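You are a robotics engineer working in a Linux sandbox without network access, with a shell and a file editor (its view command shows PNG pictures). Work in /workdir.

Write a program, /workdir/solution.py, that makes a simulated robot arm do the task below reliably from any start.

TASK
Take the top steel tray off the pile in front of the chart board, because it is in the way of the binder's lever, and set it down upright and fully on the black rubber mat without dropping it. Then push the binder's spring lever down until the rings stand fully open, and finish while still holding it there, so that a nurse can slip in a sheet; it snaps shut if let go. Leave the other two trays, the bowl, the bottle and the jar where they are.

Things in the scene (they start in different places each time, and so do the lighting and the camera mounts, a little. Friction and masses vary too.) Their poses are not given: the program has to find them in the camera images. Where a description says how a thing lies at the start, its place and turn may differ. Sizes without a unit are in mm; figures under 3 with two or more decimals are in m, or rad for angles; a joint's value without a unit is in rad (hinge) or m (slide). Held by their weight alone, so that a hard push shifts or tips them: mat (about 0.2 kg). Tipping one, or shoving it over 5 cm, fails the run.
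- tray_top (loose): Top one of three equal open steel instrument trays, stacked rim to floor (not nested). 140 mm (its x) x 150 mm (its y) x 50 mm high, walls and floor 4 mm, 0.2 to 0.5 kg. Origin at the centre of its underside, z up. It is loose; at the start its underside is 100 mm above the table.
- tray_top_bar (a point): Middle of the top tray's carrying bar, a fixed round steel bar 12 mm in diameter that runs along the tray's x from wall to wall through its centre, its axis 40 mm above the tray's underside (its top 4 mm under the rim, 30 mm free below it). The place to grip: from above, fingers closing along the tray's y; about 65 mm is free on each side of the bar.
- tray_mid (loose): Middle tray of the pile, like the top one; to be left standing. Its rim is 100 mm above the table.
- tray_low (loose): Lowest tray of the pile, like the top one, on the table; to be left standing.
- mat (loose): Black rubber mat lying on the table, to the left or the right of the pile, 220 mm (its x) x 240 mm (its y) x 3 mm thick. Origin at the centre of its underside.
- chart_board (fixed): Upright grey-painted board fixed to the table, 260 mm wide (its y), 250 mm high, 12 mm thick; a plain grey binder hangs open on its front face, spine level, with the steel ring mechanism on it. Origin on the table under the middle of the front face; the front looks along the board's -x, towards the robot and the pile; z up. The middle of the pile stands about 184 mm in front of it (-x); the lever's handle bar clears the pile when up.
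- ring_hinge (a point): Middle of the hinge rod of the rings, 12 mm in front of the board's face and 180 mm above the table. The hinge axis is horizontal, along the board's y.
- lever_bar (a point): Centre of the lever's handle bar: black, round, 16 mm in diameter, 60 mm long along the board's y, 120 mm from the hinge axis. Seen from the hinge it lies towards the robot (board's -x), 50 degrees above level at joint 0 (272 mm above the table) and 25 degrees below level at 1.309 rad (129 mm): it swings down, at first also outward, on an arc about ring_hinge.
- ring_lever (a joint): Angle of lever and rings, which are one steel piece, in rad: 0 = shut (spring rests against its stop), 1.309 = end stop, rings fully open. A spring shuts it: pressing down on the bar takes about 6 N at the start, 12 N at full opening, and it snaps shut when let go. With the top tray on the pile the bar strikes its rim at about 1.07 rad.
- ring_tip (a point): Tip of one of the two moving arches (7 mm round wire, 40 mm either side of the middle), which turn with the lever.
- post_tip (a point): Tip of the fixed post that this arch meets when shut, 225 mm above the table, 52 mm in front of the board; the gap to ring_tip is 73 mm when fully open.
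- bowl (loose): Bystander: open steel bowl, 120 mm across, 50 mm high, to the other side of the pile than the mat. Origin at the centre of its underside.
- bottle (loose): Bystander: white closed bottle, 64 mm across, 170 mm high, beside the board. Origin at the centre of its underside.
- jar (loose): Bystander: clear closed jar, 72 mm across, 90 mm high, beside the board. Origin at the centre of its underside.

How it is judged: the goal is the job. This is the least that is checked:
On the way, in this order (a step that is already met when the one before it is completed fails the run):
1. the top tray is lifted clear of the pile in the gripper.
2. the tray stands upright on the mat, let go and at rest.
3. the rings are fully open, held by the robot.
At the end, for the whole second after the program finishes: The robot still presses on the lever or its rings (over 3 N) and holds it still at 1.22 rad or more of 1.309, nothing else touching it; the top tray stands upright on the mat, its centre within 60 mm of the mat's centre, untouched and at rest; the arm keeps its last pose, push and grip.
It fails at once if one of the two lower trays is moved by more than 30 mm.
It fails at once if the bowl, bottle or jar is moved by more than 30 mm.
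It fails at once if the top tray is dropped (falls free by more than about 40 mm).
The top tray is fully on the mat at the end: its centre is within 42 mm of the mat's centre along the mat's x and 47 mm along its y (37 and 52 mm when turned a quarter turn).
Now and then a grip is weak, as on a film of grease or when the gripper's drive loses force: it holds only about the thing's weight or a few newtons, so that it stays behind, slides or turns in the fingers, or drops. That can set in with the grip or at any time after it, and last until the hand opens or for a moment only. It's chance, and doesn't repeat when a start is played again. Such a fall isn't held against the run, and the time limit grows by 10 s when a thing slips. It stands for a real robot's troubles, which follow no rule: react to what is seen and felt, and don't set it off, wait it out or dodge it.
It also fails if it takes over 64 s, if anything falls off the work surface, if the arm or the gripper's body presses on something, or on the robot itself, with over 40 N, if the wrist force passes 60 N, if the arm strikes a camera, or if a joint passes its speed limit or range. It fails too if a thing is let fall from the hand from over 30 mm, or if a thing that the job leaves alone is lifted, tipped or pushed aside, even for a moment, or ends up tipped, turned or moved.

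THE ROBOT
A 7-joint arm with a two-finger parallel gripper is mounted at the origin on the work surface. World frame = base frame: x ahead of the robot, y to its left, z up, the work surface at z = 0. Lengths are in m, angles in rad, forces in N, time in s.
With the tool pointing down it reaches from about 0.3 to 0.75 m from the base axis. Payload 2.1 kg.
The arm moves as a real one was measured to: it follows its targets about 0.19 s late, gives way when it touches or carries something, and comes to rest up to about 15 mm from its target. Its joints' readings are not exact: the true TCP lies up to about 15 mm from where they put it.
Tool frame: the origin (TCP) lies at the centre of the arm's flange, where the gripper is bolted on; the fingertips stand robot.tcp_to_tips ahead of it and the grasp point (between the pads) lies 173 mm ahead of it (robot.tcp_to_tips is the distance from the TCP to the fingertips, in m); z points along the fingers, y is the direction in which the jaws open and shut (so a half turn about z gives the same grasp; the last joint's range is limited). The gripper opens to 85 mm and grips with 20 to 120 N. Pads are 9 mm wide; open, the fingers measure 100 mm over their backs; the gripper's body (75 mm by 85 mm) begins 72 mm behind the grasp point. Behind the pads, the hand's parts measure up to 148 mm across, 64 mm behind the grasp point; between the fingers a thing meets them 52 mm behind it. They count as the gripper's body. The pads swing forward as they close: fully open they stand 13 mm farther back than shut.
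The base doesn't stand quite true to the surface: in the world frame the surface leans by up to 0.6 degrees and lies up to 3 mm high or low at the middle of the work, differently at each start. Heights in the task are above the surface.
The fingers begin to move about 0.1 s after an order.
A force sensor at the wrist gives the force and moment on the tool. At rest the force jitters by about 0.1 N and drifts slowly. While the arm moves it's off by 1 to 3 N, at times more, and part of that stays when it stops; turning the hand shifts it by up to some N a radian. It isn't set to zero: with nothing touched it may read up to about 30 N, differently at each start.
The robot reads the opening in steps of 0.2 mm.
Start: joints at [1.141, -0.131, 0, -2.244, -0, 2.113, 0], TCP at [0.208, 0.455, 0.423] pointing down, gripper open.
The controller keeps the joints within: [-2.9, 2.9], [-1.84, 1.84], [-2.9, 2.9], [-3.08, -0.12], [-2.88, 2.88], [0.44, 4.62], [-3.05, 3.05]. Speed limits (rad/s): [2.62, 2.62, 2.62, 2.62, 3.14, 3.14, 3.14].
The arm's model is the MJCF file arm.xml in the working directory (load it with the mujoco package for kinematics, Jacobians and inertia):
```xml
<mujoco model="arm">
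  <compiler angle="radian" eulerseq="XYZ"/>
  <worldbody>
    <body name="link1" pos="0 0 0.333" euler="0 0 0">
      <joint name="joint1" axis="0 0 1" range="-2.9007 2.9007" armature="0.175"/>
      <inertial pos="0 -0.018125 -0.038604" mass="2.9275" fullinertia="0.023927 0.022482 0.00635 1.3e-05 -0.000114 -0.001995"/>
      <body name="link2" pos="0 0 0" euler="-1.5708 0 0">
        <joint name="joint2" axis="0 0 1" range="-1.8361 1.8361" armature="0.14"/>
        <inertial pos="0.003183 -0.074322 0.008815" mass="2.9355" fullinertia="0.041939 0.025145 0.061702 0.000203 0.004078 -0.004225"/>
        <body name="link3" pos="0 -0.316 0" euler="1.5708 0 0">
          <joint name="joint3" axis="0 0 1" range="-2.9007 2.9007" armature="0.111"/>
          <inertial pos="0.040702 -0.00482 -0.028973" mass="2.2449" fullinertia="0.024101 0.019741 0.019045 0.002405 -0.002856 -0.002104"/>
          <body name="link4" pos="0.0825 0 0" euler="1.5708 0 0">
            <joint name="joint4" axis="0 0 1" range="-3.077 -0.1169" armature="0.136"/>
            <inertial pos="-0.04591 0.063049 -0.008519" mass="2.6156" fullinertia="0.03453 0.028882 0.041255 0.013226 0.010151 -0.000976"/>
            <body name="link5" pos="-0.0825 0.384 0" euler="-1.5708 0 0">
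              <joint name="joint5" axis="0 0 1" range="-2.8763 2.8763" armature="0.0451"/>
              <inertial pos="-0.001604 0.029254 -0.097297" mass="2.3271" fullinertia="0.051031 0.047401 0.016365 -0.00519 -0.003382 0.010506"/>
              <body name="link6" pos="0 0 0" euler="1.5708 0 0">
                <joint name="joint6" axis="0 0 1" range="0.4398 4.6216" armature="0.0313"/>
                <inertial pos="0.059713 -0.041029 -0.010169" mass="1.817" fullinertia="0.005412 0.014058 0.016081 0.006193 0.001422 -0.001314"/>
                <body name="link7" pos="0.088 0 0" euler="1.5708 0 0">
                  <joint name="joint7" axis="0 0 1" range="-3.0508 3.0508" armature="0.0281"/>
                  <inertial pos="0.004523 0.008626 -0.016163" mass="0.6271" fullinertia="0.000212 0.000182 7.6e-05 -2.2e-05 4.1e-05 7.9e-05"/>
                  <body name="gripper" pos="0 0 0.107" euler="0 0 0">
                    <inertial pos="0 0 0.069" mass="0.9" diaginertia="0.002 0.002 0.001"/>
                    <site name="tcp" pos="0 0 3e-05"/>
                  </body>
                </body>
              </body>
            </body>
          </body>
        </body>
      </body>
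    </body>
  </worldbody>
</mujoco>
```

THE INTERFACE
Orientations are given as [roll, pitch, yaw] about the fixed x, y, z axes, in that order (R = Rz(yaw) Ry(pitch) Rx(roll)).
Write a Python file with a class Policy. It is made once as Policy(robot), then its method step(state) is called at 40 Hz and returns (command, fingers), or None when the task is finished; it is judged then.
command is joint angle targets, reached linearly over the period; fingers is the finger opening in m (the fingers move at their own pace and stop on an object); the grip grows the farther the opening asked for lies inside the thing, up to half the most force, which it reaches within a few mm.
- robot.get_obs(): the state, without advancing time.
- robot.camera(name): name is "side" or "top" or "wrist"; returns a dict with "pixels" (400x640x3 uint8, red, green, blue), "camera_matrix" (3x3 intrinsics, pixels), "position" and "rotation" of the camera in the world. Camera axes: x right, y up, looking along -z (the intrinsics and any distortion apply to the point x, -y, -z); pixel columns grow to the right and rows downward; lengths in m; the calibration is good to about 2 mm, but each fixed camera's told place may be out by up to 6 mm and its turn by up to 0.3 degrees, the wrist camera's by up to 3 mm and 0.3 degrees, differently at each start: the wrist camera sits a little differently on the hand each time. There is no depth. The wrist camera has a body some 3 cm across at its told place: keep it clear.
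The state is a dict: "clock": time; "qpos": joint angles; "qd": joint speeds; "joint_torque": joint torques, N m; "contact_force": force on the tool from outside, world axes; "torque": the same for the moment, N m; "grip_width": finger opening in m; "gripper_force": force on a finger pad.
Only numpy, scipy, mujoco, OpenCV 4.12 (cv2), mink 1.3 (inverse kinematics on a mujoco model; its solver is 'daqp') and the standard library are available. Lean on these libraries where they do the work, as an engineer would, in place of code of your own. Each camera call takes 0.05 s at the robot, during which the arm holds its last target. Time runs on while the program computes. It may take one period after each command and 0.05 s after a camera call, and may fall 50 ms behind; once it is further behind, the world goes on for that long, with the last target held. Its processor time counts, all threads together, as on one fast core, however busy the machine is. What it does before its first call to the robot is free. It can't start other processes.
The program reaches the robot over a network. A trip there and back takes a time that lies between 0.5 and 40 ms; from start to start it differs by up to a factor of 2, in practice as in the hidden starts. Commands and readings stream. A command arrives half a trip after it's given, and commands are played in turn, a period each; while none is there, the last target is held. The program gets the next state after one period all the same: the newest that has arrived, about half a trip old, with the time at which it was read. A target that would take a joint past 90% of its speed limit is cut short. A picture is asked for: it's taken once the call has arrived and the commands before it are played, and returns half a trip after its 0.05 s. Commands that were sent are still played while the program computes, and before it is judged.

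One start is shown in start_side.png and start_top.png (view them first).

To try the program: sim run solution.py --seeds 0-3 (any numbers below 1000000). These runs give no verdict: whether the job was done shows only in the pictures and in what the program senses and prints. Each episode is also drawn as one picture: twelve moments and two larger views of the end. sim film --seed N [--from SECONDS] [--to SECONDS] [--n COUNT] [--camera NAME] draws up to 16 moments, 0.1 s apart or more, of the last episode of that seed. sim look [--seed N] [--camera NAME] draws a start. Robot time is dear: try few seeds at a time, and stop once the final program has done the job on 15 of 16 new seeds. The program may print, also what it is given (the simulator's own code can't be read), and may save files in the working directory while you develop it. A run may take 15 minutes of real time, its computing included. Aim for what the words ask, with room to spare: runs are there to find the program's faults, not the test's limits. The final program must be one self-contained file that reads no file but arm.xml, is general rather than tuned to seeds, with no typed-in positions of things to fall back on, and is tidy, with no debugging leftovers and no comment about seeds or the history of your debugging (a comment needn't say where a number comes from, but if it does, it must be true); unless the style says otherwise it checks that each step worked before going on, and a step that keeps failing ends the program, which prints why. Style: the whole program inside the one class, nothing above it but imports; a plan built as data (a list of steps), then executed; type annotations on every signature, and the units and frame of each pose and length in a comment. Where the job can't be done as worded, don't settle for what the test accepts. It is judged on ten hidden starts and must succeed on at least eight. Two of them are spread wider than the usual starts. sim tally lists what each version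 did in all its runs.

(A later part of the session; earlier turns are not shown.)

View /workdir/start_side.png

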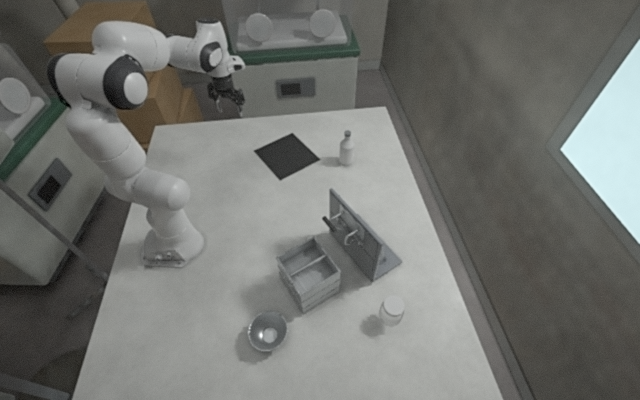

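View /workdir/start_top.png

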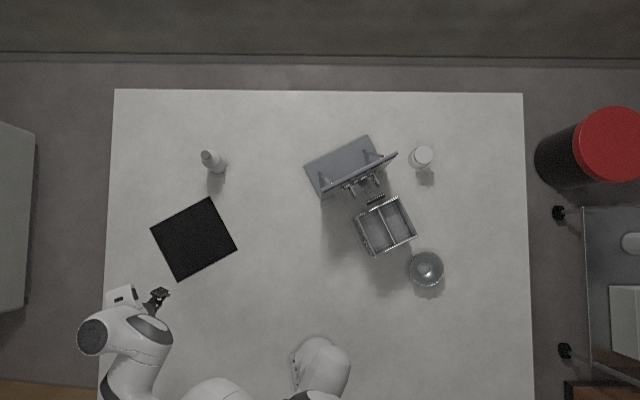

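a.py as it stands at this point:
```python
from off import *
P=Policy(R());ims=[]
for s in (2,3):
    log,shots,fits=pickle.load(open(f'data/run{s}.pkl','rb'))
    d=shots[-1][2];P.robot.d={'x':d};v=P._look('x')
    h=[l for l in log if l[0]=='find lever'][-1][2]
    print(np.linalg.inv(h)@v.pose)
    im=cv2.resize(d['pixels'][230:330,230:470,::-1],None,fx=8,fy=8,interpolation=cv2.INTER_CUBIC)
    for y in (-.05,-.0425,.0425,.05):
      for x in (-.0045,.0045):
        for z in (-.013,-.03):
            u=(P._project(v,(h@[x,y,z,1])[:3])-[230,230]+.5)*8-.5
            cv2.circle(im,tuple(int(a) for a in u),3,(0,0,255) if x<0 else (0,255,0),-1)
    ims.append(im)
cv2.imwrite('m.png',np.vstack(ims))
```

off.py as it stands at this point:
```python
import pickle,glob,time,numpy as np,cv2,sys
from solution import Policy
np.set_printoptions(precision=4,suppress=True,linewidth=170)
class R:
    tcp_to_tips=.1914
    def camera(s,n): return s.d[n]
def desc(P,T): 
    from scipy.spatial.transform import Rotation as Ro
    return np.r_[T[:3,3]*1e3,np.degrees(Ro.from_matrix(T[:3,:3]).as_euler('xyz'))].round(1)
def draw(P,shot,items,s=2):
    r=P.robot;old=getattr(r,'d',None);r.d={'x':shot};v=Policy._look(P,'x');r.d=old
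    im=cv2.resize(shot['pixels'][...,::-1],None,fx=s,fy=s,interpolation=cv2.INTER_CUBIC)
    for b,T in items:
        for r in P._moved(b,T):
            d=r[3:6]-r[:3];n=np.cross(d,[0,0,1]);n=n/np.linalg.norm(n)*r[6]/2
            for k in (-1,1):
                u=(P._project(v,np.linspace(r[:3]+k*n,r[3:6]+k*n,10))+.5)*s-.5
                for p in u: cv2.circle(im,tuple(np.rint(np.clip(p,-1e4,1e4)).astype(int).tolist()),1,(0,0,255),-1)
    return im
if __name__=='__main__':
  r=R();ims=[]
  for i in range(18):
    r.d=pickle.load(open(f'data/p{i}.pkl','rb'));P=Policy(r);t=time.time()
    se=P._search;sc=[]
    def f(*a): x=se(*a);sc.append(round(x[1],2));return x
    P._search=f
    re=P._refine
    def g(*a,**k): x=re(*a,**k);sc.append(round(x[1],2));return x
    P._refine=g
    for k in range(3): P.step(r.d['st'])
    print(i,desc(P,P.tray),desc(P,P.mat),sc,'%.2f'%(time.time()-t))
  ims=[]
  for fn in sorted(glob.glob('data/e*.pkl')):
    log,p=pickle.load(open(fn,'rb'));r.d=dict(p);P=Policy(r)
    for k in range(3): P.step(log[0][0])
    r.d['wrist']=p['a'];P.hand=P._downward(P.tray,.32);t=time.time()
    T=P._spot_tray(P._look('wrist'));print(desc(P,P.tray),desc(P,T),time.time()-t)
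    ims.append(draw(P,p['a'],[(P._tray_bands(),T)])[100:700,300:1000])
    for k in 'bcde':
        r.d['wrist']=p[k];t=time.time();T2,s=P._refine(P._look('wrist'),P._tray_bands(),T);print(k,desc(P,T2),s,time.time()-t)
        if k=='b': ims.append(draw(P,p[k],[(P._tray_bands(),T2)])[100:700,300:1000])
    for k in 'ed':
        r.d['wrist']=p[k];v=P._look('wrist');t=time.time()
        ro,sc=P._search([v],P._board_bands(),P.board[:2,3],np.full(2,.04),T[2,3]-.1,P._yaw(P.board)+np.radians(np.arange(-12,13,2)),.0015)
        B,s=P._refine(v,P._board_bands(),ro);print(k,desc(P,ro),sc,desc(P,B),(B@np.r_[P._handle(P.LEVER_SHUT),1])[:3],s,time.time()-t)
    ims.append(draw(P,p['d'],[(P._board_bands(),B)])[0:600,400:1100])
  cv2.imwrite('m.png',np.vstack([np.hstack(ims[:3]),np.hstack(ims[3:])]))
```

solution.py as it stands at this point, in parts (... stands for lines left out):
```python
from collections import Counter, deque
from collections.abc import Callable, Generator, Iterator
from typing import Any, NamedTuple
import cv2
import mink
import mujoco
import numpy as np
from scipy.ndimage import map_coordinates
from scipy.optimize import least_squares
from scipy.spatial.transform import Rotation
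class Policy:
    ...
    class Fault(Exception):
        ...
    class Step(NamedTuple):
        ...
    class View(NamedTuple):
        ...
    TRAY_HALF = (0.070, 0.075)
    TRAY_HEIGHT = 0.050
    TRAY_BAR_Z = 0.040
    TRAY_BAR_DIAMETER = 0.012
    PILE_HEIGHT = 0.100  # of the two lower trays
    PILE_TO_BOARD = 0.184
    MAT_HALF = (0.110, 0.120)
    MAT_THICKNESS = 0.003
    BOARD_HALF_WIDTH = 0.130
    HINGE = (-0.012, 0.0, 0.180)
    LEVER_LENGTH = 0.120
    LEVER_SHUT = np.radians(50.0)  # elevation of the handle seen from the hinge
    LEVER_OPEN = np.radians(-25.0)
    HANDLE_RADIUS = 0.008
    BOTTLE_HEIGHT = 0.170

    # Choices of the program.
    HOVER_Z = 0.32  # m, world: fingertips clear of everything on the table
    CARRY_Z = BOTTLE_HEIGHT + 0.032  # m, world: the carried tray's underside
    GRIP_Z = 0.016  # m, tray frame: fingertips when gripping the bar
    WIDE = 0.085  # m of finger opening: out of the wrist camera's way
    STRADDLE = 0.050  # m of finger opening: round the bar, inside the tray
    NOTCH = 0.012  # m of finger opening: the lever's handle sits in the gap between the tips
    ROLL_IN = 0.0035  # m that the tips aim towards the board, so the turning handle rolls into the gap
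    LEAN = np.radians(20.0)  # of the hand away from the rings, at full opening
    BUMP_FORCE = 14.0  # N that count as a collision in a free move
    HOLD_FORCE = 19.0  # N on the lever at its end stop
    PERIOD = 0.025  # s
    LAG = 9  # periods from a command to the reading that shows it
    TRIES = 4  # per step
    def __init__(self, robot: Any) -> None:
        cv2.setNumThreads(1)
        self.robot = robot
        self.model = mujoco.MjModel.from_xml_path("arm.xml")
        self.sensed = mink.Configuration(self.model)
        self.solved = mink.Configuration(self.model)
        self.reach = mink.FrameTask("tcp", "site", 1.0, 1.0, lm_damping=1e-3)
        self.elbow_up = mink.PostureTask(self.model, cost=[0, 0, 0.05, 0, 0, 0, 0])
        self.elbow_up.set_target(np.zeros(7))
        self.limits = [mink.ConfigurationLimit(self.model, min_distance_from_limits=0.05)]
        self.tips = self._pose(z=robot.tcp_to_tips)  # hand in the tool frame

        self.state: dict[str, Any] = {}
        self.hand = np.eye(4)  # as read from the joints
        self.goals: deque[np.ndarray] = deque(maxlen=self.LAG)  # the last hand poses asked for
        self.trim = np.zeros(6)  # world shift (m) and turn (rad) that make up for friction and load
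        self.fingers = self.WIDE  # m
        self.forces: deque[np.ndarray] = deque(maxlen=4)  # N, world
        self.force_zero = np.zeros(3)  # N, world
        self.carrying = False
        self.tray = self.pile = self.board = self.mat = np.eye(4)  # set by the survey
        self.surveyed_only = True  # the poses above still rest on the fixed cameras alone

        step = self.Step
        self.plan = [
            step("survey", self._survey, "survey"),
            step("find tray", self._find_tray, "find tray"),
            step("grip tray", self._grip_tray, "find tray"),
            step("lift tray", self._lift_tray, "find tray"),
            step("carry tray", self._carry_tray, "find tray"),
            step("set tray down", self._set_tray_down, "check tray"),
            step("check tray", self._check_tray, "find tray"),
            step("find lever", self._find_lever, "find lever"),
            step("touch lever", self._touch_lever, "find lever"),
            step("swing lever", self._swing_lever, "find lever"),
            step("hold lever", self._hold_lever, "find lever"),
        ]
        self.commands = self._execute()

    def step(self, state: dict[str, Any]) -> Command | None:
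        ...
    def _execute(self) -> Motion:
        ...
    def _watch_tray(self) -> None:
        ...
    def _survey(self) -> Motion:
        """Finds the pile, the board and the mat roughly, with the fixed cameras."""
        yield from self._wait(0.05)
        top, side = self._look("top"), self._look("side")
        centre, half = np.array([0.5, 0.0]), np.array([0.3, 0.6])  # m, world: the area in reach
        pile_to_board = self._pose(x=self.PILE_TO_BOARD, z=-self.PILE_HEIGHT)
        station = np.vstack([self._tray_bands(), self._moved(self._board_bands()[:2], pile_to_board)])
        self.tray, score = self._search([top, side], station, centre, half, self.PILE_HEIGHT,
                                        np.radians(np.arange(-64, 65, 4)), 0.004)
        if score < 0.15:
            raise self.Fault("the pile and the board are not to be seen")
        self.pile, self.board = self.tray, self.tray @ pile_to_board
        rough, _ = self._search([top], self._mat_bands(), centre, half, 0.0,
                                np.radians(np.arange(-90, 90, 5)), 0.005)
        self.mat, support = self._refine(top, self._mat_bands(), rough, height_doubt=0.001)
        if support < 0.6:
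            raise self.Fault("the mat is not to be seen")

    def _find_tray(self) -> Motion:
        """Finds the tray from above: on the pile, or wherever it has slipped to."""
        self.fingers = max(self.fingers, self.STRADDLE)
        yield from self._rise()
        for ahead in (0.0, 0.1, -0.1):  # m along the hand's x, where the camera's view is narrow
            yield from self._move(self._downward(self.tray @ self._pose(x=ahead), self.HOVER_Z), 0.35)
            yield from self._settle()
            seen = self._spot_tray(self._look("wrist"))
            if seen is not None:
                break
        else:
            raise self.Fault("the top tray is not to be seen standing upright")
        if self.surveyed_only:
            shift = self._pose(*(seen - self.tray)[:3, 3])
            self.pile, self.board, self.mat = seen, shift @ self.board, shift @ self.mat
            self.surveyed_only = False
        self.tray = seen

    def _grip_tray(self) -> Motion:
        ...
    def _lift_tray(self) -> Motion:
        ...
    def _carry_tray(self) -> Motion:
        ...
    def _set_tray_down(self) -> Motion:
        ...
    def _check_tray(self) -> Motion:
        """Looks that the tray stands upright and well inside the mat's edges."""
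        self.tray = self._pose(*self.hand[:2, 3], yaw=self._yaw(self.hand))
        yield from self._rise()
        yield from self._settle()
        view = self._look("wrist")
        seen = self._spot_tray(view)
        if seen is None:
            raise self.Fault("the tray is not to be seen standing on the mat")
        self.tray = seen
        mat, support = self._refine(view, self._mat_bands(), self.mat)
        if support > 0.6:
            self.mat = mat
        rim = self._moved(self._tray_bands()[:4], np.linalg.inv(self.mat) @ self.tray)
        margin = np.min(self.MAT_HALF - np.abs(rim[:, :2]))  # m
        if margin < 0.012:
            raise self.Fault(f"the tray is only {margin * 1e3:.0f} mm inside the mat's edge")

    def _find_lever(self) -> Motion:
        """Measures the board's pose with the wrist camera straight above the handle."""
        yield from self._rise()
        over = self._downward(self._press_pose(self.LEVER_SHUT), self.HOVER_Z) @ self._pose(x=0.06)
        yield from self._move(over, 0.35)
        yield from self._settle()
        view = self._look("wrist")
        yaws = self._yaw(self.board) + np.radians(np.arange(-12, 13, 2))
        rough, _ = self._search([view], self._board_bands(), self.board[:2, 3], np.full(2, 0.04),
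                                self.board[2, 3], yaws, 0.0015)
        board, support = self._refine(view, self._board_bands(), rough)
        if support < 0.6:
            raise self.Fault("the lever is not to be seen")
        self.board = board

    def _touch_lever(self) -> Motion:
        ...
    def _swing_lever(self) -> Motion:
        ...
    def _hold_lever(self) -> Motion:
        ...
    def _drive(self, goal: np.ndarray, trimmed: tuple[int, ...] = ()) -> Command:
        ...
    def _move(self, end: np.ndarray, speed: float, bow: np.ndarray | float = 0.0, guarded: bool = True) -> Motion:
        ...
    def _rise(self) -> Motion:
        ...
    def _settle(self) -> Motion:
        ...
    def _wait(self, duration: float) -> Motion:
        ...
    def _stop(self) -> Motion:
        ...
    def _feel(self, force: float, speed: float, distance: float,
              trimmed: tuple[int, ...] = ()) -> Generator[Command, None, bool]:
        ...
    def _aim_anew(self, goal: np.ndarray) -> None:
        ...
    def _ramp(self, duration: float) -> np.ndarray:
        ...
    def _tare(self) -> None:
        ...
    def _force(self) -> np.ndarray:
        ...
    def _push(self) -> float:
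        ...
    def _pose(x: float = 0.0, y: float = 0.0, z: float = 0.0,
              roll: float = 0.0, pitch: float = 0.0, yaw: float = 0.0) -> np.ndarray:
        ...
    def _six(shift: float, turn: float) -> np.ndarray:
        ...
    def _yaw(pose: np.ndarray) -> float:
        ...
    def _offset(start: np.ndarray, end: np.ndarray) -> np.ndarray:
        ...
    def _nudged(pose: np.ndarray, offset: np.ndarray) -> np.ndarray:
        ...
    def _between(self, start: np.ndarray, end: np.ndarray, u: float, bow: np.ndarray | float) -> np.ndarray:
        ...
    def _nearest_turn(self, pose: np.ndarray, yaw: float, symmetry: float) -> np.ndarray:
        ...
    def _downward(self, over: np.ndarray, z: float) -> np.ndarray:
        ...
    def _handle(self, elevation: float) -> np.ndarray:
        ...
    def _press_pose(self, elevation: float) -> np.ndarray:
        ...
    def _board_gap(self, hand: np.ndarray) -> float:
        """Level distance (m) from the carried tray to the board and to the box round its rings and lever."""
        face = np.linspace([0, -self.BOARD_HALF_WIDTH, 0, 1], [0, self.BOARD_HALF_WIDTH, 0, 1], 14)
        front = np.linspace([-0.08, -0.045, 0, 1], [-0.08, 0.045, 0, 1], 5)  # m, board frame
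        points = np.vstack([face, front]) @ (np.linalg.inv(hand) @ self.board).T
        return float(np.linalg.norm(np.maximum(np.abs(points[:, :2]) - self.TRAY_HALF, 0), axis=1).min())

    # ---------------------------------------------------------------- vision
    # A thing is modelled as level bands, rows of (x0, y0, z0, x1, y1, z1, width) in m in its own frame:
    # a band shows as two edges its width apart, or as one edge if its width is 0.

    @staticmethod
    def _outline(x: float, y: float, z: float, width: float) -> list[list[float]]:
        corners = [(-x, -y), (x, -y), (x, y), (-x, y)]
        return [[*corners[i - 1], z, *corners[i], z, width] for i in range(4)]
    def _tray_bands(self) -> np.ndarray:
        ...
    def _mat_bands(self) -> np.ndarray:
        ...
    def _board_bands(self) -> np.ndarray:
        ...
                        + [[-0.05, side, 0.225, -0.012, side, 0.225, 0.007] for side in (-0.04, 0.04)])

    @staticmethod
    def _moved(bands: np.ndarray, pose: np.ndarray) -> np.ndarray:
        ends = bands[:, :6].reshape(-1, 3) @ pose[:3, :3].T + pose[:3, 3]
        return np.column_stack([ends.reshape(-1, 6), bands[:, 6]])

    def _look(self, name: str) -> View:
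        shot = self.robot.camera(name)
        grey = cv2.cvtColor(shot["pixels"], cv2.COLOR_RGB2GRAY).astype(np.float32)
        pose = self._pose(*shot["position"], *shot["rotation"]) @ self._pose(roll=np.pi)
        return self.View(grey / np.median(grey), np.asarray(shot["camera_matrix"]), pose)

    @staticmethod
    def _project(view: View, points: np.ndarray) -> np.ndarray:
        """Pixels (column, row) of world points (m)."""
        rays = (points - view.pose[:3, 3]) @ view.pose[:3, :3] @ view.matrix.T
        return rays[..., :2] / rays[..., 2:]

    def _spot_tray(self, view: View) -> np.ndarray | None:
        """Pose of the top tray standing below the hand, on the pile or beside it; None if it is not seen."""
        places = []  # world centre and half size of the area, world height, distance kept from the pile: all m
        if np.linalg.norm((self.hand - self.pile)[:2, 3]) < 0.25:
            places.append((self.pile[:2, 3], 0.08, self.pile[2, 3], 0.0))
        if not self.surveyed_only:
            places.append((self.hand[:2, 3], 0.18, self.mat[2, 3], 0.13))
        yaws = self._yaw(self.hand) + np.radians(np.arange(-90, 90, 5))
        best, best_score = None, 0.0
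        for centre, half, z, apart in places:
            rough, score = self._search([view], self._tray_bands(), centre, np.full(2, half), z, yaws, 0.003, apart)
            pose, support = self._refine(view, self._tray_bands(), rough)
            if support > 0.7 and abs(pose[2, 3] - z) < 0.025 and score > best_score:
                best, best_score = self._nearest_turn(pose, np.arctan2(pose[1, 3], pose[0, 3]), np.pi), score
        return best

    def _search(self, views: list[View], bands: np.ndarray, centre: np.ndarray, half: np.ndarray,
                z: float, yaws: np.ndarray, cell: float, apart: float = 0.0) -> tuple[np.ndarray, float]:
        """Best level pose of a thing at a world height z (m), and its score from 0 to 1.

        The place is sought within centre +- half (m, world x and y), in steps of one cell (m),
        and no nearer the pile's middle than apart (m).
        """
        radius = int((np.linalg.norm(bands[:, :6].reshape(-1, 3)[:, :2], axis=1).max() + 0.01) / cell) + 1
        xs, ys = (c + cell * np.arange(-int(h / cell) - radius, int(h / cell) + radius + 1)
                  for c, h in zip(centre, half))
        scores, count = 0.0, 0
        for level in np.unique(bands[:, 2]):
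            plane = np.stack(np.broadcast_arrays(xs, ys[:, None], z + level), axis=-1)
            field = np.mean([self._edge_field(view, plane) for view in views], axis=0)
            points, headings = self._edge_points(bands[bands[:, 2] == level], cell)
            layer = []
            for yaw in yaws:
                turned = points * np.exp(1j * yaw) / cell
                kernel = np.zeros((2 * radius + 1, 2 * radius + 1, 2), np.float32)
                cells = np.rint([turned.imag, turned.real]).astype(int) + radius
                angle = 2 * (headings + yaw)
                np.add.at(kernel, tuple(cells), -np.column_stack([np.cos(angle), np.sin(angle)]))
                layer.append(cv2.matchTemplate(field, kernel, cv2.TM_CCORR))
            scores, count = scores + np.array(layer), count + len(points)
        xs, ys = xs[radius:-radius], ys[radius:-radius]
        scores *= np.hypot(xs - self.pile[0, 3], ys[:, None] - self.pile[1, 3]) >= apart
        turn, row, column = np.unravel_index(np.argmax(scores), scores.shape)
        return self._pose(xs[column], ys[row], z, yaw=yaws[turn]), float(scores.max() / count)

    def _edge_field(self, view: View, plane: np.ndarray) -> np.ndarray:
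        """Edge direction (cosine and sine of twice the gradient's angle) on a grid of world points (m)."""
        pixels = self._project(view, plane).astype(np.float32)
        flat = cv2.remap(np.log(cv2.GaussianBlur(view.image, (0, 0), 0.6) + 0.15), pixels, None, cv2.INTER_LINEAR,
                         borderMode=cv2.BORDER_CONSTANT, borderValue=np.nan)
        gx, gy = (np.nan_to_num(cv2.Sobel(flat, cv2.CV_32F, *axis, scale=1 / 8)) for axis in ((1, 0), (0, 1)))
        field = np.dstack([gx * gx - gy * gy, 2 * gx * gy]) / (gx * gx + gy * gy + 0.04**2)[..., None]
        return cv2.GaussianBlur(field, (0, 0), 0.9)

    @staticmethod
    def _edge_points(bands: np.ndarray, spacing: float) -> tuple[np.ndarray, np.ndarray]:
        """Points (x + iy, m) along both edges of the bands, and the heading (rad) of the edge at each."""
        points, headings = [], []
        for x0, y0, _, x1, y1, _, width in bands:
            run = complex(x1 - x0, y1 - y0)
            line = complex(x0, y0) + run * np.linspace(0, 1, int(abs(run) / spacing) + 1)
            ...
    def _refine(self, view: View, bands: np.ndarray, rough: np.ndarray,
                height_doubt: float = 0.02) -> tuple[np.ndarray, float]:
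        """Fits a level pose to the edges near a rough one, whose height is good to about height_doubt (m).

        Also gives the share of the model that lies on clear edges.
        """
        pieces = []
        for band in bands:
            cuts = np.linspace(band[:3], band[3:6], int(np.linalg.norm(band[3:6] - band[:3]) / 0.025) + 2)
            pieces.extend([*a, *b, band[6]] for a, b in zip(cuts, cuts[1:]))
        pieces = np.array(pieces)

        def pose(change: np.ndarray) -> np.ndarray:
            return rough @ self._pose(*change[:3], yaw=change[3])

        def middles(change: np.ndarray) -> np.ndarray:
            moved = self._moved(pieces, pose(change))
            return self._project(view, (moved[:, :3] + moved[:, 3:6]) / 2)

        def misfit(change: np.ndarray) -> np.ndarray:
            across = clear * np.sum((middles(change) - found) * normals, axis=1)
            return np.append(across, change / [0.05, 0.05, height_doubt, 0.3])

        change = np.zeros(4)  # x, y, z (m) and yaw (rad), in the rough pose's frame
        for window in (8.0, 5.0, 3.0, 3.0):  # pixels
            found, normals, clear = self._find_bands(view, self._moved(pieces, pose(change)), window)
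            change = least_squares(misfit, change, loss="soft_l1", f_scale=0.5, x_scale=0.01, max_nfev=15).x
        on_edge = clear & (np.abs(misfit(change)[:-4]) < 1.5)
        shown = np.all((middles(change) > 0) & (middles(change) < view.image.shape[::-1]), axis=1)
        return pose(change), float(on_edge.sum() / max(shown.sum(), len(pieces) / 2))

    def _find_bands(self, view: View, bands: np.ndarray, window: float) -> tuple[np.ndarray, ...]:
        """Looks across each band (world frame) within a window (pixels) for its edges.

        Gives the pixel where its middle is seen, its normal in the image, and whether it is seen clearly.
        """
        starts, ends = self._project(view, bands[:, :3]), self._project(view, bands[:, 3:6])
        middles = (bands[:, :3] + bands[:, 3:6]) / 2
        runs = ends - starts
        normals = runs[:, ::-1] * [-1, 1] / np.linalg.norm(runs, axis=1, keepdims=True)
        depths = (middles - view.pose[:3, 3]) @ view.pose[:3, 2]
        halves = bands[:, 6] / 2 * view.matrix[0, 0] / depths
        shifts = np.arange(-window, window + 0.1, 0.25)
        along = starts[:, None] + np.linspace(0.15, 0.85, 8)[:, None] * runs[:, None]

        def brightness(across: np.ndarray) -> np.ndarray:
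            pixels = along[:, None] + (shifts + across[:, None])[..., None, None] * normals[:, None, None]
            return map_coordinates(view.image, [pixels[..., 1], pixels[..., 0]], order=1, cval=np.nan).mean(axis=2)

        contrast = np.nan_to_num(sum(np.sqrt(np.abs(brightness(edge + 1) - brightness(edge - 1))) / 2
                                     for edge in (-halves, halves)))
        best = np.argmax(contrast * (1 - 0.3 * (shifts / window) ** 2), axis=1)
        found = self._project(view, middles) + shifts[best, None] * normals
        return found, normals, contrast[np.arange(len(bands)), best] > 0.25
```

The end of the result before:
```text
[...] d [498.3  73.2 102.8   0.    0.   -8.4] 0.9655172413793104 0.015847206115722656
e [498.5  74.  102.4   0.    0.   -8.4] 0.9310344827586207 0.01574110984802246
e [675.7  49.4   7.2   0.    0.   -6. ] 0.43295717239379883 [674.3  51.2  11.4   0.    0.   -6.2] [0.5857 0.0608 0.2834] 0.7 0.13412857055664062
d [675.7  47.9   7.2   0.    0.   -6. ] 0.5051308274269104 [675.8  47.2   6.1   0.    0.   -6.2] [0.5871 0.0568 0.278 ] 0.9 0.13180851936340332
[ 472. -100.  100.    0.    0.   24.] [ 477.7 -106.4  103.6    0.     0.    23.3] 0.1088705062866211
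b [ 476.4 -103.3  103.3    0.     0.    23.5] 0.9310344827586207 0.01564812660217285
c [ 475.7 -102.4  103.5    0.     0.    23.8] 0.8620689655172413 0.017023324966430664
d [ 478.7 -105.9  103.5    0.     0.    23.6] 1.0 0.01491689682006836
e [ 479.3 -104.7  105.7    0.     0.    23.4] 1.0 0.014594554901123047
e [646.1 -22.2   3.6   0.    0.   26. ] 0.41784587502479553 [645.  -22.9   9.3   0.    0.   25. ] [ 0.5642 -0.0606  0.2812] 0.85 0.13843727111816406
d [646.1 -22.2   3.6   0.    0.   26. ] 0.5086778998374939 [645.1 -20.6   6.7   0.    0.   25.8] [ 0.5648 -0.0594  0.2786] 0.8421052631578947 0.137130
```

```bash
cd /workdir; cat > ed.py <<'E'
import re
s=open('solution.py').read()
def rep(a,b):
    global s
    assert s.count(a)==1,(a,s.count(a));s=s.replace(a,b)
def fn(name,new):
    global s
    a=s.index('    def '+name+'(')
    m=re.search(r'\n\n(    def |    @|    # ---)',s[a:]);b=a+m.start()+1 if m else len(s)
    s=s[:a]+new.lstrip('\n')+s[b:]
def save(): open('solution.py','w').write(s)
E
python - <<'E'
from ed import *
rep("HOVER_Z = 0.32","HOVER_Z = 0.33")
rep('''            step("find tray", self''','''            step("find mat", self._find_mat, "find mat"),
            step("find tray", self''')
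rep('''    def _find_tray(''','''    def _find_mat(self) -> Motion:
        """Measures the mat's pose with the wrist camera."""
        yield from self._rise()
        square = self._nearest_turn(self.mat, self._yaw(self.tray), np.pi / 2)
        yield from self._move(self._downward(square, self.HOVER_Z), 0.3)
        yield from self._settle()
        self.mat = self._locate(self._look("wrist"), self._mat_bands(), self._mat_bands(), self.mat, "the mat")

    def _find_tray(''')
rep("""            shift = self._pose(*(seen - self.tray)[:3, 3])
            self.pile, self.board, self.mat = seen, shift @ self.board, shift @ self.mat
""","""            self.pile, self.board = seen, self._pose(*(seen - self.tray)[:3, 3]) @ self.board
""")
rep("""        view = self._look("wrist")
        yaws = self._yaw(self.board) + np.radians(np.arange(-12, 13, 2))
        rough, _ = self._search([view], self._board_bands(), self.board[:2, 3], np.full(2, 0.04),
                                self.board[2, 3], yaws, 0.0015)
        board, support = self._refine(view, self._board_bands(), rough)
        if support < 0.6:
            raise self.Fault("the lever is not to be seen")
        self.board = board
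""","""        bands = self._board_bands()  # the board's bevelled top is too vague for the fine fit
        self.board = self._locate(self._look("wrist"), bands, bands[1:], self.board, "the lever")
""")
rep('''    def _spot_tray(''','''    def _locate(self, view: View, coarse: np.ndarray, fine: np.ndarray, guess: np.ndarray, what: str) -> np.ndarray:
        """Pose of a thing near a guess, sought with one set of bands and fitted with another."""
        yaws = self._yaw(guess) + np.radians(np.arange(-12, 13, 2))
        rough, _ = self._search([view], coarse, guess[:2, 3], np.full(2, 0.045), guess[2, 3], yaws, 0.002)
        pose, support = self._refine(view, fine, rough)
        if support < 0.6:
            raise self.Fault(f"{what} is not to be seen from the wrist")
        return pose

    def _spot_tray(''')
rep("self.HOVER_Z), 0.35)\n            yield","self.HOVER_Z), 0.3)\n            yield")
save()
E
cat > a.py <<'E'
from off import *
P=Policy(R());ims=[]
S=[]
for s in (2,3):
    log,shots,fits=pickle.load(open(f'data/run{s}.pkl','rb'));S.append((shots[-1][2],fits[-1][2]))
for fn,k in zip(sorted(glob.glob('data/e*.pkl')),(0,1)): S.append((pickle.load(open(fn,'rb'))[1]['d'],S[k][1]))
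rng=np.random.default_rng(0)
for d,T in S:
    P.robot.d={'x':d};v=P._look('x');b=P._board_bands()
    for k in range(6):
        g=T@P._pose(*rng.uniform(-1,1,3)*[.02,.02,.01],yaw=rng.uniform(-.1,.1))
        try: B=P._locate(v,b,b[1:],g,'l');print(desc(P,g)[2],desc(P,B),1e3*(B@np.r_[P._handle(P.LEVER_SHUT),1])[:3])
        except Exception as e: print(e)
    print();ims.append(draw(P,d,[(b,B)],3)[50:850,800:1600])
cv2.imwrite('m.png',np.vstack([np.hstack(ims[:2]),np.hstack(ims[2:])]))
E
python a.py
```

View /workdir/m.png

```text
-4.6 [676.1  45.5 -24.6   0.    0.   -7.4] [587.73    56.9216 247.3626]
6.8 [675.5  46.    4.    0.    0.   -6.9] [587.0338  56.6472 275.9647]
10.9 [675.5  45.9   3.9   0.    0.   -6.9] [587.0287  56.6822 275.8157]
9.2 [675.5  45.9   4.    0.    0.   -6.9] [587.0508  56.6428 275.8945]
0.6 [676.2  45.5 -24.6   0.    0.   -7.3] [587.7767  56.8714 247.2887]
8.0 [675.5  46.    4.    0.    0.   -6.9] [587.043   56.6392 275.8924]

12.0 [632.8 -30.2  -5.8   0.    0.   24.2] [551.4835 -66.7295 266.1366]
5.8 [645.2 -26.2   3.    0.    0.   23.2] [563.2227 -61.265  274.9578]
2.5 [646.7 -25.6   2.9   0.    0.   23. ] [564.6671 -60.5122 274.7968]
10.7 [645.1 -26.3   3.    0.    0.   23.2] [563.1351 -61.3128 274.9452]
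3.9 [643.2 -21.3   2.8   0.    0.   26.4] [563.3786 -60.8673 274.7355]
-3.4 [643.5 -21.7   3.1   0.    0.   26.1] [563.4373 -60.9602 274.9783]

10.4 [675.7  47.    6.1   0.    0.   -6.5] [587.1655  57.0148 278.0423]
1.4 [675.7  46.9   5.5   0.    0.   -6.4] [587.1559  56.9138 277.3802]
-0.8 [675.7  46.9   5.7   0.    0.   -6.5] [587.1737  56.9639 277.6595]
-3.6 [675.8  46.9   5.6   0.    0.   -6.5] [587.1959  57.0046 277.5027]
-1.4 [675.7  47.    5.9   0.    0.   -6.4] [587.1267  56.9656 277.8185]
7.2 [675.8  46.9   5.6   0.    0.   -6.4] [587.1807  56.9332 277.5165]

2.0 [647.1 -25.3   4.1   0.    0.   23.4] [565.2789 -60.7031 276.0031]
11.0 [644.7 -20.3   5.1   0.    0.   26.7] [565.0947 -60.3607 277.0019]
2.6 [647.2 -25.3   3.5   0.    0.   23.5] [565.4505 -60.7851 275.4201]
6.3 [647.2 -25.3   3.9   0.    0.   23.4] [565.4055 -60.763  275.7992]
10.6 [644.7 -20.3   5.1   0.    0.   26.7] [565.0692 -60.3233 277.0307]
11.7 [643.6 -17.4   3.2   0.    0.   28.9] [565.5473 -60.4749 275.1487]
```

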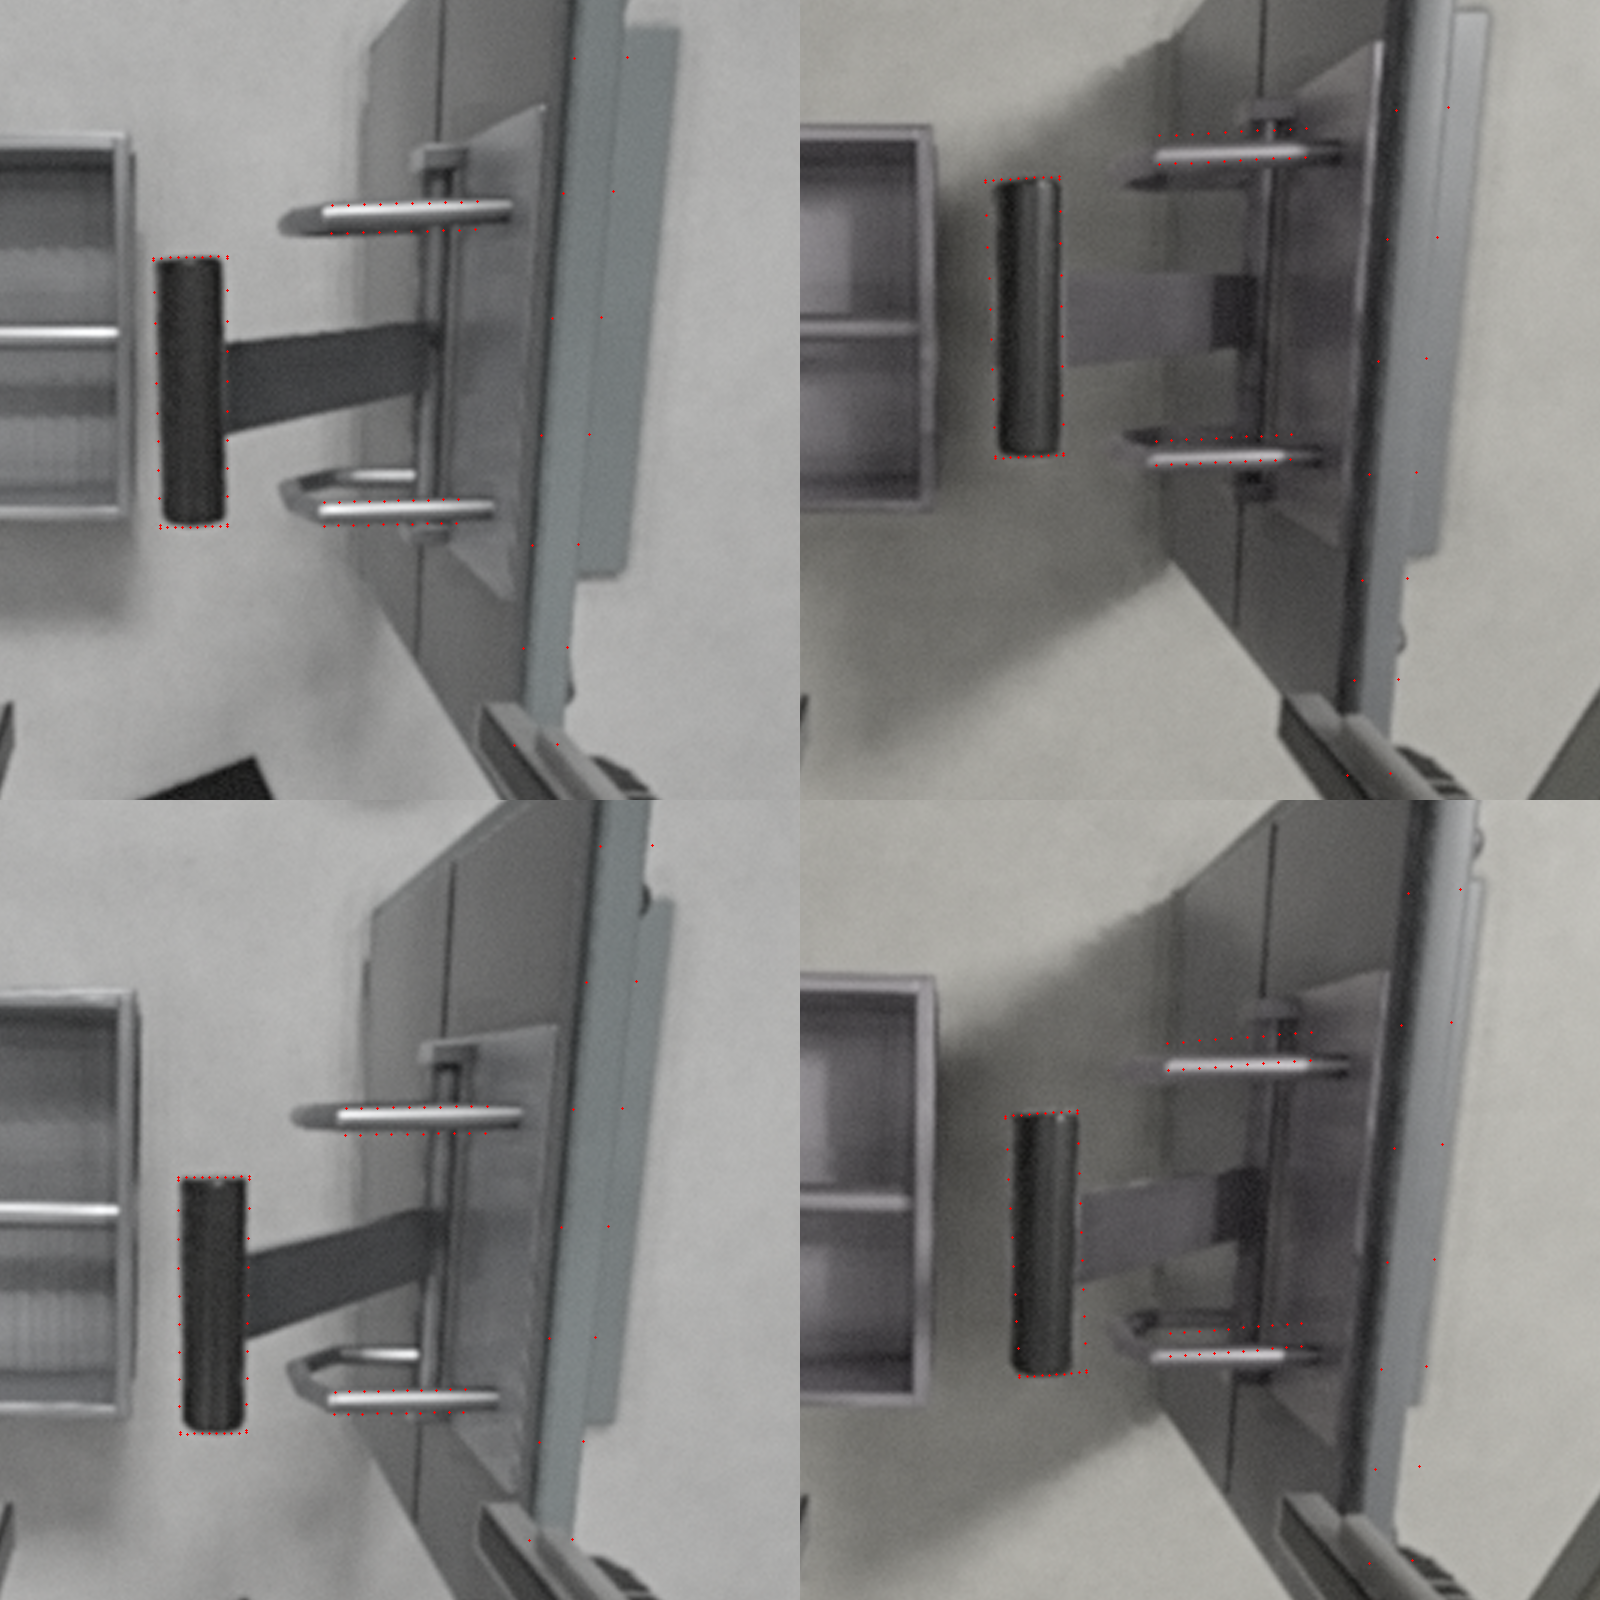

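```bash
cd /workdir; python - <<'E'
import ed
from ed import rep,fn,save
a=ed.s.index("    # A thing is modelled as level bands");b=ed.s.index("    def _look(")
ed.s=ed.s[:a]+'''    # A thing is modelled as level bands, rows of (x0, y0, z0, x1, y1, z1, width) in m in its own frame.
    # A band shows as two edges its width apart, of either shade; one of width 0 is the edge of
    # something black, which lies on its left as seen from above.

    @staticmethod
    def _outline(half_x: float, half_y: float, z: float, width: float = 0.0) -> np.ndarray:
        corners = [(-half_x, -half_y), (half_x, -half_y), (half_x, half_y), (-half_x, half_y)]
        return np.array([[*corners[i - 1], z, *corners[i], z, width] for i in range(4)])

    def _tray_bands(self) -> np.ndarray:
        """The four sides of the rim, then the bar."""
        x, y = np.subtract(self.TRAY_HALF, 0.002)
        bar = [0.008 - x, 0, self.TRAY_BAR_Z, x - 0.008, 0, self.TRAY_BAR_Z, self.TRAY_BAR_DIAMETER]
        return np.vstack([self._outline(x, y, self.TRAY_HEIGHT, 0.0045), bar])

    def _mat_bands(self) -> np.ndarray:
        return self._outline(*self.MAT_HALF, self.MAT_THICKNESS)

    def _board_bands(self) -> np.ndarray:
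        """The four sides of the raised handle, the shine on the two fixed posts, then the board's top."""
        handle = self._moved(self._outline(self.HANDLE_RADIUS, 0.03, 0.0), self._pose(*self._handle(self.LEVER_SHUT)))
        posts = [[-0.05, y, 0.225, -0.012, y, 0.225, 0.004] for y in (-0.04, 0.04)]
        top = [0.006, -self.BOARD_HALF_WIDTH, 0.25, 0.006, self.BOARD_HALF_WIDTH, 0.25, 0.012]
        return np.vstack([handle, posts, top])

    @staticmethod
    def _moved(bands: np.ndarray, pose: np.ndarray) -> np.ndarray:
        ends = bands[:, :6].reshape(-1, 3) @ pose[:3, :3].T + pose[:3, 3]
        return np.column_stack([ends.reshape(-1, 6), bands[:, 6]])

'''+ed.s[b:]
rep("self._moved(self._board_bands()[:2], pile_to_board)","self._moved(self._board_bands(), pile_to_board)")
rep("""        bands = self._board_bands()  # the board's bevelled top is too vague for the fine fit
        self.board = self._locate(self._look("wrist"), bands, bands[1:], self.board, "the lever")
""","""        view, bands = self._look("wrist"), self._board_bands()
        rough = self._search_near(view, bands[:-1], self.board)
        board, support = self._refine(view, bands[:4], rough, free_height=False)
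        if support < 0.6:
            raise self.Fault("the lever's handle is not to be seen")
        self.board = board
""")
rep("""        self.mat = self._locate(self._look("wrist"), self._mat_bands(), self._mat_bands(), self.mat, "the mat")
""","""        view = self._look("wrist")
        mat, support = self._refine(view, self._mat_bands(), self._search_near(view, self._mat_bands(), self.mat))
        if support < 0.6:
            raise self.Fault("the mat is not where it was seen")
        self.mat = mat
""")
fn('_locate','''
    def _search_near(self, view: View, bands: np.ndarray, guess: np.ndarray) -> np.ndarray:
        """Best level pose of a thing within a few cm and degrees of a guess."""
        yaws = self._yaw(guess) + np.radians(np.arange(-10, 11, 2))
        return self._search([view], bands, guess[:2, 3], np.full(2, 0.035), guess[2, 3], yaws, 0.0015)[0]
''')
rep("height_doubt=0.001","free_height=False")
rep("""                height_doubt: float = 0.02) ->""","""                free_height: bool = True) ->""")
rep("whose height is good to about height_doubt (m).","keeping its height unless that is free.")
rep("return rough @ self._pose(*change[:3], yaw=change[3])","return rough @ self._pose(*change[:2], change[2] * free_height, yaw=change[3])")
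rep("[0.05, 0.05, height_doubt, 0.3]","[0.05, 0.05, 0.02, 0.3]")
rep("""            points, headings = self._edge_points(bands[bands[:, 2] == level], cell)
""","""            points, normals, signed = self._edge_points(bands[bands[:, 2] == level], cell)
""")
rep("""                turned = points * np.exp(1j * yaw) / cell
                kernel = np.zeros((2 * radius + 1, 2 * radius + 1, 2), np.float32)
                cells = np.rint([turned.imag, turned.real]).astype(int) + radius
                angle = 2 * (headings + yaw)
                np.add.at(kernel, tuple(cells), -np.column_stack([np.cos(angle), np.sin(angle)]))
""","""                at, normal = points * np.exp(1j * yaw) / cell, normals * np.exp(1j * yaw)
                kernel = np.zeros((2 * radius + 1, 2 * radius + 1, 2), np.complex64)
                cells = np.rint([at.imag, at.real]).astype(int) + radius
                np.add.at(kernel, tuple(cells), np.column_stack([2 * signed * normal, ~signed * normal**2]))
""")
rep("cv2.matchTemplate(field, kernel, cv2.TM_CCORR)","cv2.matchTemplate(field, kernel.view(np.float32), cv2.TM_CCORR)")
rep("count + len(points)","count + len(points) + signed.sum()")
rep('"""Edge direction (cosine and sine of twice the gradient\'s angle) on a grid of world points (m)."""','"""On a grid of world points (m): the direction in which it gets brighter, and that angle doubled."""')
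rep("""        field = np.dstack([gx * gx - gy * gy, 2 * gx * gy]) / (gx * gx + gy * gy + 0.04**2)[..., None]
        return cv2.GaussianBlur(field, (0, 0), 0.9)""","""        slope = (gx + 1j * gy) / np.sqrt(gx * gx + gy * gy + 0.04**2)
        return cv2.GaussianBlur(np.dstack([slope, slope**2]).astype(np.complex64).view(np.float32), (0, 0), 0.9)""")
fn('_edge_points','''
    def _edge_points(bands: np.ndarray, spacing: float) -> tuple[np.ndarray, ...]:
        """Points along the bands' edges (x + iy, m), their unit normals, and whether those point to the bright side."""
        points, normals, signed = [], [], []
        for x0, y0, _, x1, y1, _, width in bands:
            run = complex(x1 - x0, y1 - y0)
            right = -1j * run / abs(run)
            line = complex(x0, y0) + run * np.linspace(0, 1, int(abs(run) / spacing) + 1)
            for side in np.unique([-width / 2, width / 2]):
                points.extend(line + side * right)
                normals.extend([right] * len(line))
                signed.extend([width == 0] * len(line))
        return np.array(points), np.array(normals), np.array(signed)
''')
rep("""        contrast = np.nan_to_num(sum(np.sqrt(np.abs(brightness(edge + 1) - brightness(edge - 1))) / 2
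                                     for edge in (-halves, halves)))
""","""        rises = np.nan_to_num([brightness(edge + 1) - brightness(edge - 1) for edge in (-halves, halves)])
        contrast = np.sqrt(np.where(bands[:, 6:] == 0, np.maximum(rises, 0), np.abs(rises))).mean(axis=0)
""")
save()
E
sed -i 's/B=P._locate(v,b,b\[1:\],g,.l.);print(desc/B,su=P._refine(v,b[:4],P._search_near(v,b[:-1],g),free_height=False);print(su,desc/' a.py; python a.py; python off.py 2>&1| cut -c1-150 | head -18
```

```text
0.875 -4.6 [675.7  46.3  -4.6   0.    0.   -6.7] [587.1241  56.6593 267.3752]
0.875 6.8 [675.3  46.6   6.8   0.    0.   -6.8] [586.8203  57.1697 278.6884]
0.75 10.9 [675.2  47.3  10.9   0.    0.   -6.5] [586.6949  57.4622 282.8728]
0.875 9.2 [675.3  47.1   9.2   0.    0.   -6.7] [586.7241  57.415  281.1488]
0.875 0.6 [675.5  46.4   0.6   0.    0.   -6.7] [586.9832  56.7446 272.5499]
0.875 8.0 [675.3  46.9   8.    0.    0.   -6.7] [586.7843  57.3182 279.9682]

0.375 12.0 [644.8 -24.9  12.    0.    0.   23.9] [563.3451 -61.0687 283.9105]
0.875 5.8 [644.4 -23.    5.8   0.    0.   25. ] [563.6466 -60.656  277.7352]
0.875 2.5 [644.9 -23.3   2.5   0.    0.   24.7] [563.9307 -60.592  274.4734]
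0.375 10.7 [644.9 -24.7  10.7   0.    0.   24. ] [563.397  -60.9339 282.6472]
1.0 3.9 [644.7 -23.1   3.9   0.    0.   24.9] [563.8767 -60.6093 275.8523]
0.875 -3.4 [645.2 -22.9  -3.4   0.    0.   24.7] [564.2415 -60.0908 268.5094]

1.0 10.4 [675.5  48.8  10.4   0.    0.   -6. ] [586.8825  58.1963 282.2977]
1.0 1.4 [676.   47.    1.4   0.    0.   -6. ] [587.3779  56.3093 273.278 ]
0.875 -0.8 [676.1  46.7  -0.8   0.    0.   -6. ] [587.4834  55.9417 271.1685]
0.875 -3.6 [676.4  46.5  -3.6   0.    0.   -5.9] [587.7139  55.6317 268.3708]
0.875 -1.4 [676.2  47.   -1.4   0.    0.   -5.8] [587.5464  55.9719 270.546 ]
1.0 7.2 [675.7  48.4   7.2   0.    0.   -5.9] [587.0486  57.4774 279.1379]

1.0 2.0 [645.6 -23.    2.    0.    0.   25.2] [564.9338 -60.9675 273.9642]
0.625 11.0 [643.9 -21.8  11.    0.    0.   25.6] [563.5459 -60.281  282.9452]
1.0 2.6 [645.5 -23.    2.6   0.    0.   25.2] [564.9065 -60.9451 274.5525]
1.0 6.3 [645.  -22.7   6.3   0.    0.   25.2] [564.3222 -60.6561 278.1892]
0.5 10.6 [644.  -21.7  10.6   0.    0.   25.7] [563.6311 -60.3136 282.5148]
0.375 11.7 [644.5 -23.1  11.7   0.    0.   24.6] [563.4239 -60.2488 283.5902]

0 [468. -68. 100.   0.   0.   8.] [ 524.9 -314.8    0.     0.     0.   -10.1] [0.39, 0.9, 1.0] 1.95
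1 [512. -28. 100.   0.   0. -16.] [409.4 386.3   0.    0.    0.   -9.2] [0.44, 0.88, 1.0] 1.95
2 [492.  84. 100.   0.   0.  -8.] [ 522.1 -311.     0.     0.     0.    15.5] [0.53, 0.89, 1.0] 1.92
3 [ 472. -100.  100.    0.    0.   24.] [307.  286.7   0.    0.    0.    8.7] [0.52, 0.86, 1.0] 1.96
4 [492. -36. 100.   0.   0.  -8.] [ 373.7 -320.1    0.     0.     0.   -21.5] [0.48, 0.88, 1.0] 1.89
5 [444. -24. 100.   0.   0.  -4.] [412.3 412.    0.    0.    0.  -16.2] [0.49, 0.86, 1.0] 1.82
6 [420.  52. 100.   0.   0.   0.] [375.6 331.5   0.    0.    0.  -12.9] [0.44, 0.85, 1.0] 1.84
7 [476. 148. 100.   0.   0.   4.] [390.  390.8   0.    0.    0.   10. ] [0.48, 0.89, 1.0] 1.88
8 [520. 164. 100.   0.   0.  -4.] [ 470.3 -307.7    0.     0.     0.    -3.7] [0.43, 0.86, 1.0] 1.84
9 [524.  48. 100.   0.   0.  -8.] [ 367.1 -405.4    0.     0.     0.     7.5] [0.4, 0.83, 1.0] 1.81
10 [532.  16. 100.   0.   0.  12.] [395.6 369.1   0.    0.    0.    5.7] [0.38, 0.89, 1.0] 1.87
11 [388. 156. 100.   0.   0. -20.] [455.7 432.9   0.    0.    0.  -15. ] [0.35, 0.89, 1.0] 1.89
12 [520.  24. 100.   0.   0. -24.] [490.1 404.    0.    0.    0.   -8.6] [0.39, 0.88, 1.0] 1.90
13 [448. -36. 100.   0.   0.   0.] [ 414.6 -417.2    0.     0.     0.    -2.4] [0.41, 0.83, 1.0] 1.90
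14 [ 424. -148.  100.    0.    0.   16.] [ 317.6 -382.3    0.     0.     0.   -37.1] [0.51, 0.84, 1.0] 1.90
15 [436.   8. 100.   0.   0. -28.] [401.  422.3   0.    0.    0.   37.4] [0.42, 0.84, 1.0] 1.84
16 [ 448. -112.  100.    0.    0.   -4.] [ 407.  -391.9    0.     0.     0.   -14. ] [0.49, 0.86, 1.0] 1.84
17 [432. -16. 100.   0.   0.   0.] [327.3 290.8   0.    0.    0.  -28. ] [0.45, 0.85, 1.0] 1.85
```

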